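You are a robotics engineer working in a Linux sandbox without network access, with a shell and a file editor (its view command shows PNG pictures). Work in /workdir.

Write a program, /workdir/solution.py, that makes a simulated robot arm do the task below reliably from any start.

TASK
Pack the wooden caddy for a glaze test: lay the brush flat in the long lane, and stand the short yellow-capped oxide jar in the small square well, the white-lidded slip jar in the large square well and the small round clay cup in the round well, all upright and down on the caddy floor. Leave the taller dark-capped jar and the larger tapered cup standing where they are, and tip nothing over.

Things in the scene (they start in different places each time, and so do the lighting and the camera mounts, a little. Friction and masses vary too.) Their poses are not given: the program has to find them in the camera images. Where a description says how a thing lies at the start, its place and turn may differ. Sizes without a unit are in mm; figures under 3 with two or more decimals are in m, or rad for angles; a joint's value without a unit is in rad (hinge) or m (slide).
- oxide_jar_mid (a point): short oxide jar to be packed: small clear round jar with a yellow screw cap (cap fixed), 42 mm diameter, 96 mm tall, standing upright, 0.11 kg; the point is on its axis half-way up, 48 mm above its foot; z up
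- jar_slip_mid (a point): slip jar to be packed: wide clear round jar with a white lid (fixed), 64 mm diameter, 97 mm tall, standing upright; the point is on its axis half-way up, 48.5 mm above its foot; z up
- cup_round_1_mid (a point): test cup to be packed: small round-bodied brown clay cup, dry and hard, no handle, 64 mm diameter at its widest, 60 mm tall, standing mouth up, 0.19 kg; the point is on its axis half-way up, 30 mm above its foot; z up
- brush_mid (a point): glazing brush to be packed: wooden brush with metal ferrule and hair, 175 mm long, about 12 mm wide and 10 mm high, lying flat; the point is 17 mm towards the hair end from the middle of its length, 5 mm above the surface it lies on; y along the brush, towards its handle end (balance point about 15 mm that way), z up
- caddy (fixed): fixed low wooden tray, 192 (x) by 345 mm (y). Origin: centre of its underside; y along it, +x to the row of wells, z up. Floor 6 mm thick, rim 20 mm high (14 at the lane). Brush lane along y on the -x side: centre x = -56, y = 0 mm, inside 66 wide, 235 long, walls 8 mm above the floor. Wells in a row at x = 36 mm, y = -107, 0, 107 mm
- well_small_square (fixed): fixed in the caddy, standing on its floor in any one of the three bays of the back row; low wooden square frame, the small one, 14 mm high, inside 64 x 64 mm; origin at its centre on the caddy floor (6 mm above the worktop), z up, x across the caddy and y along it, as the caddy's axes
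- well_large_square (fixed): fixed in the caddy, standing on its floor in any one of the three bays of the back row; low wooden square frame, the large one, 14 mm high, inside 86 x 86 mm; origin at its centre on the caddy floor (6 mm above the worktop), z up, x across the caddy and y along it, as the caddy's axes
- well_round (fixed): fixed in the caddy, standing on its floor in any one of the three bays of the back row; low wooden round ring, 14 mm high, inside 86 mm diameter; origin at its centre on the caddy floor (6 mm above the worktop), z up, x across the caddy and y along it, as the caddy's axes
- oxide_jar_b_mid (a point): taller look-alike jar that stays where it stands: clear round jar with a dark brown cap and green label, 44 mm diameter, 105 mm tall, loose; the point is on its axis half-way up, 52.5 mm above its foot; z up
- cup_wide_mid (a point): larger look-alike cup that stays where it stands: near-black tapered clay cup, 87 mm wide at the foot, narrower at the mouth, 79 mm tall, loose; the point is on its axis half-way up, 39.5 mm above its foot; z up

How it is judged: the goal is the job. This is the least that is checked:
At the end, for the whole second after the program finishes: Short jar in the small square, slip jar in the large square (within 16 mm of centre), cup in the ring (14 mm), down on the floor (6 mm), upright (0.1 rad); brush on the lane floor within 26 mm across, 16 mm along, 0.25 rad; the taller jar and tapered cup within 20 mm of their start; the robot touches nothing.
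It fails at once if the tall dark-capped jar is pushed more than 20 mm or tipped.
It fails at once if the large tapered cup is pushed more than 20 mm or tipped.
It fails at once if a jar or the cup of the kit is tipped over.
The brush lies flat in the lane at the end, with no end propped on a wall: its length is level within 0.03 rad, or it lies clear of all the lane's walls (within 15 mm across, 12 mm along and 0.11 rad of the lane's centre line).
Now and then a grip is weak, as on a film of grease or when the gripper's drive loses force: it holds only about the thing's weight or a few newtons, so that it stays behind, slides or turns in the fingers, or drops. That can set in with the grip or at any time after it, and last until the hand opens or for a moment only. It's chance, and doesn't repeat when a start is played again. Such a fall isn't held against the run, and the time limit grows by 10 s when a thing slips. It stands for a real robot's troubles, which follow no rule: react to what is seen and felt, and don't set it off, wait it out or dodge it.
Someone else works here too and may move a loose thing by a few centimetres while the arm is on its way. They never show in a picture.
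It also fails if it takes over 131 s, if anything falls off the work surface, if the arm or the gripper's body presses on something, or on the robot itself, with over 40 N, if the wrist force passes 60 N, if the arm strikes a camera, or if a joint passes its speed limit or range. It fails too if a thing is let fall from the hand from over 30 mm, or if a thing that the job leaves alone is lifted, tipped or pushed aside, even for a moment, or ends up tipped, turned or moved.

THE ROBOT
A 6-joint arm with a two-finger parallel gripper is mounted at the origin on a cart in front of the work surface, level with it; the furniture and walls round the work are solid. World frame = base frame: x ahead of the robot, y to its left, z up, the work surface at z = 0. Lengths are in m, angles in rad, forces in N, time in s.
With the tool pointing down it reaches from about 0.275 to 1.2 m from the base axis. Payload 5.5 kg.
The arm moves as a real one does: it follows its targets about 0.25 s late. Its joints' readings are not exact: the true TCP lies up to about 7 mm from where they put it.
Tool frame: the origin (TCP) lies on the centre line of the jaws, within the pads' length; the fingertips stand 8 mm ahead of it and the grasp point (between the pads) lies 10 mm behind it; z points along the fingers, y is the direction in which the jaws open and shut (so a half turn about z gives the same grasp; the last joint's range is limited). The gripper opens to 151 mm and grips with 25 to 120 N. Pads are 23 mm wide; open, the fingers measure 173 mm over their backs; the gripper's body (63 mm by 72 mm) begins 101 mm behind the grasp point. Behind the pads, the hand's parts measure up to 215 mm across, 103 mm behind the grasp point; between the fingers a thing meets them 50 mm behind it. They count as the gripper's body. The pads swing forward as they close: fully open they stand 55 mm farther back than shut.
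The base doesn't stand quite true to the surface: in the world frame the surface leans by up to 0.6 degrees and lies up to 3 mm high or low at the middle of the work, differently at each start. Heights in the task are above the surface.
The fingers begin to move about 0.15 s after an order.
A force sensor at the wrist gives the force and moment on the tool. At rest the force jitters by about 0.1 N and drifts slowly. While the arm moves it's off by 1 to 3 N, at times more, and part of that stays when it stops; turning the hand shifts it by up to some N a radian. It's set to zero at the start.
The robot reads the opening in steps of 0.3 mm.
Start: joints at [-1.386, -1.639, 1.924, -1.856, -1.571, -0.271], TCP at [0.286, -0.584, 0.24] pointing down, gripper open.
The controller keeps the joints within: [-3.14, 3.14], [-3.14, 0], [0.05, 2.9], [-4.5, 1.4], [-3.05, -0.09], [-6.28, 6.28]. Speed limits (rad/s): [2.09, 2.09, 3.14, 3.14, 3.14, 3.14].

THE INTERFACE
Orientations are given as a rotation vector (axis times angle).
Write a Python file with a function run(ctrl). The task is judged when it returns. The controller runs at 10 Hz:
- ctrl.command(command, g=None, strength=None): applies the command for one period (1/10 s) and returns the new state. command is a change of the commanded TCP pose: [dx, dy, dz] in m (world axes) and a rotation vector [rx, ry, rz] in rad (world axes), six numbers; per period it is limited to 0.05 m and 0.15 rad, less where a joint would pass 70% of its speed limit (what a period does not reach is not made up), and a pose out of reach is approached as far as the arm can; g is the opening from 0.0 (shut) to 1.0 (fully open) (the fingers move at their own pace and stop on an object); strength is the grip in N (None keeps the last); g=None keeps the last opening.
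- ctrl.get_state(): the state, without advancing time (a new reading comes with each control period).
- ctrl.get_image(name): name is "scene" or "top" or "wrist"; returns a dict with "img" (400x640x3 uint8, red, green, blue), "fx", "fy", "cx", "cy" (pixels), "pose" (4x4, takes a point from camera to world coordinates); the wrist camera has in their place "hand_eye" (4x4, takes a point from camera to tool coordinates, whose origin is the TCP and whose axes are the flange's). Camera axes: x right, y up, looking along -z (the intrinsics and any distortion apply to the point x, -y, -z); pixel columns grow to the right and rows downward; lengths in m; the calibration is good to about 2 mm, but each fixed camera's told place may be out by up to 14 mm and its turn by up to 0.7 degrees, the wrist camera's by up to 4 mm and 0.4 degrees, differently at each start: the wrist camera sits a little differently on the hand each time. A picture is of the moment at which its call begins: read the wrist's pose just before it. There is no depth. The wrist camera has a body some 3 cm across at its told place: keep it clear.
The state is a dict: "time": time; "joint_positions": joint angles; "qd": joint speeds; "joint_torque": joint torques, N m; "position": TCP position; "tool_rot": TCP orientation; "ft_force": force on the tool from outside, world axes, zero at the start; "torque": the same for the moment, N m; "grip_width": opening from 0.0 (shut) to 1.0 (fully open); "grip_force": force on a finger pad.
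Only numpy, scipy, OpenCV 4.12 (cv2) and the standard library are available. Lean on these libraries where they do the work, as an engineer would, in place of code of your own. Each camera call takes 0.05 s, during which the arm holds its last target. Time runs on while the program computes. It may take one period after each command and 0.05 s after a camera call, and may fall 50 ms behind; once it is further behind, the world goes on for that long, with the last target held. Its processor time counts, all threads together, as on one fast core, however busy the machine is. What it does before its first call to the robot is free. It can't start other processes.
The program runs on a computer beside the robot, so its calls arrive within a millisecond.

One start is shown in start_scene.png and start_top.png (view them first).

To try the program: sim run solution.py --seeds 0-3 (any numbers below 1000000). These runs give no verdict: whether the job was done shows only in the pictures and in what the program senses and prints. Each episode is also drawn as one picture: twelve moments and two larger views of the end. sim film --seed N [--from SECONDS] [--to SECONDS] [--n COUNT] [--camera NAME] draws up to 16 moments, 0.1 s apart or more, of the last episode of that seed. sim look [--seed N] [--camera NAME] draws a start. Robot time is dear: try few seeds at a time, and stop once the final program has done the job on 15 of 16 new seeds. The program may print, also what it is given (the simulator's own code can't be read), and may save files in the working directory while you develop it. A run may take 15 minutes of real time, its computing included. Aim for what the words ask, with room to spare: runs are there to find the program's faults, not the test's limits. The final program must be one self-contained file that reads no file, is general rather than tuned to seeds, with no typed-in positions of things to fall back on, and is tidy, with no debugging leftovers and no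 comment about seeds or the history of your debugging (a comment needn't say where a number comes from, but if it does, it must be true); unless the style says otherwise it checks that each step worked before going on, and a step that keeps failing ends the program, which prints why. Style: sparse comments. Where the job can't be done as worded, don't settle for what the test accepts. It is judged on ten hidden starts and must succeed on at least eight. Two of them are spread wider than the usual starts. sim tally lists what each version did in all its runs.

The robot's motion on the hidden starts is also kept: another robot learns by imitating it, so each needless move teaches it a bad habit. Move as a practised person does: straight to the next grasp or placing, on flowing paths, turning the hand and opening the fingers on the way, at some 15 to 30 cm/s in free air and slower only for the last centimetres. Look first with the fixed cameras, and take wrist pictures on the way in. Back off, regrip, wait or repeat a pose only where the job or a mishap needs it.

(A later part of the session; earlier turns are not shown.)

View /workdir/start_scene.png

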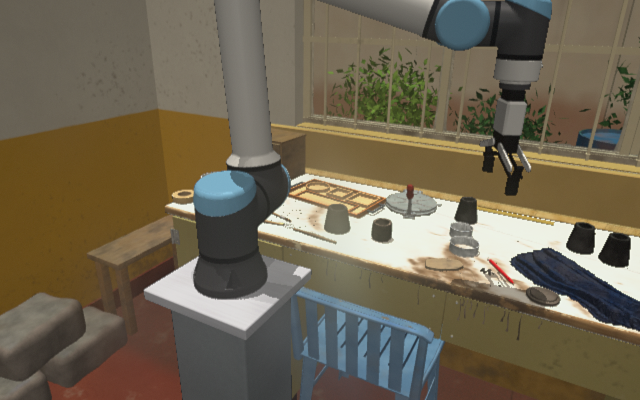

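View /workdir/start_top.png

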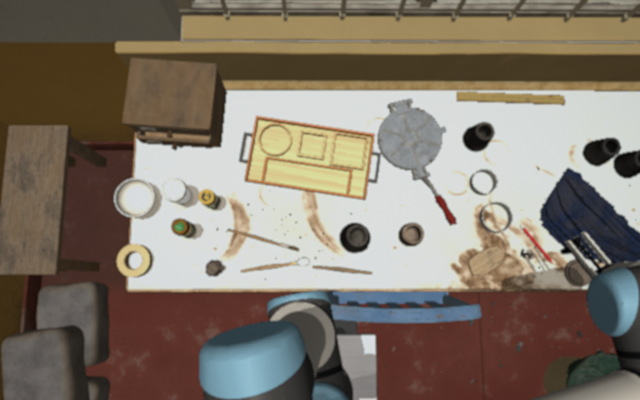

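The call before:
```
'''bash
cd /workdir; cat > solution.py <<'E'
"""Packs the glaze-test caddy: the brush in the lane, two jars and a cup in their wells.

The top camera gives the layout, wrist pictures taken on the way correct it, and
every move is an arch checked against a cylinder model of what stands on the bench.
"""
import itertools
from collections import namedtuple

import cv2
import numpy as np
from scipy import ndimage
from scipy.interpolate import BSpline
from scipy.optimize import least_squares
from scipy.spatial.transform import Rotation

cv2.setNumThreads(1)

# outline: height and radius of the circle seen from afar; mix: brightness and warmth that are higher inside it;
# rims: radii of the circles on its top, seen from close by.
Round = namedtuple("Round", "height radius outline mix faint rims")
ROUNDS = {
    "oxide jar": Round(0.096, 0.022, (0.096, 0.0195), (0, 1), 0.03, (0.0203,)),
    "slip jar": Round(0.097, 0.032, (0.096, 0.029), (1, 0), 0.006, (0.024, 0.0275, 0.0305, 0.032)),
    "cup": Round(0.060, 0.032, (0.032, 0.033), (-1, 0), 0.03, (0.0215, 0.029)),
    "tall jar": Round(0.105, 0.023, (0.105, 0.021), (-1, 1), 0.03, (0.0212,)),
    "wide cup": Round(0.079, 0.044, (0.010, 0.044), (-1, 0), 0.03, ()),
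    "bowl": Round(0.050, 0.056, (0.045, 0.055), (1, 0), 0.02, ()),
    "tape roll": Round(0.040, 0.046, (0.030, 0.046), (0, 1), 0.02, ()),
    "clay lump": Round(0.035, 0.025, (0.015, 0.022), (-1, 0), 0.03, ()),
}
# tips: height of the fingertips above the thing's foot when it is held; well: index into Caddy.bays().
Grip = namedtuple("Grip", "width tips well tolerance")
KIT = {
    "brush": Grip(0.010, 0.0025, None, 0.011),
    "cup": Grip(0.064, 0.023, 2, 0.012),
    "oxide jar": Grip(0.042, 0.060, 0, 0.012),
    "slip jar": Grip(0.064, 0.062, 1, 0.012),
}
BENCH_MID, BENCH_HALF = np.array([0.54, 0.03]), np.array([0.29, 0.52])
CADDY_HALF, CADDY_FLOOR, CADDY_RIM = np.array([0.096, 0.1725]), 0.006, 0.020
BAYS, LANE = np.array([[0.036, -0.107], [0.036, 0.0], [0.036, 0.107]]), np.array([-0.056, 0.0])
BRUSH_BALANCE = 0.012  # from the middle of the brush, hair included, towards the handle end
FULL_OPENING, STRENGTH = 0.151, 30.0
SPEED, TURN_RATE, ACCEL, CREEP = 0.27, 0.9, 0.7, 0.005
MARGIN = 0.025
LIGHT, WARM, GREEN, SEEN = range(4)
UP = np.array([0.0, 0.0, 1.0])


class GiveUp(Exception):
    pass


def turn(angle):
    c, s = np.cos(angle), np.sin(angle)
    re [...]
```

View /workdir/data/m0.png

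```text
11 slip jar [-54.  35.] 0.09 0.021
18 slip jar [76. 35.] 0.09 0.023
21 cup [-94.  20.] 0.09 0.015
38 cup [-64.  20.] 0.09 0.035
61 cup [-64.  20.] 0.09 0.03
65 slip jar rank [0.505, 0.004, 0.352, 0.386, 0.264]
72 brush [-100.    0.] 0.024 0.007
76 brush [-92.   0.] 0.024 -0.0
80 oxide jar [-64.  20.] 0.068 0.034
84 brush [-76.   0.] 0.032 0.008
87 slip jar [-44.  20.] 0.09 0.025
90 slip jar rank [0.209, 0.164, 0.324, 0.062, 0.393]
90 brush [-92.   0.] 0.024 0.007
93 slip jar [-64.  20.] 0.09 0.038
0.5245205227604166 [(0.07, 0.98, 71), (0.08, 1.05, 34), (0.1, 1.05, 86), (0.13, 1.1, 87), (0.16, 1.1, 6), (0.16, 1.1, 70), (0.16, 1.11, 42), (0.17, 1.08, 25), (0.17, 1.12, 10), (0.17, 1.18, 9)]
```

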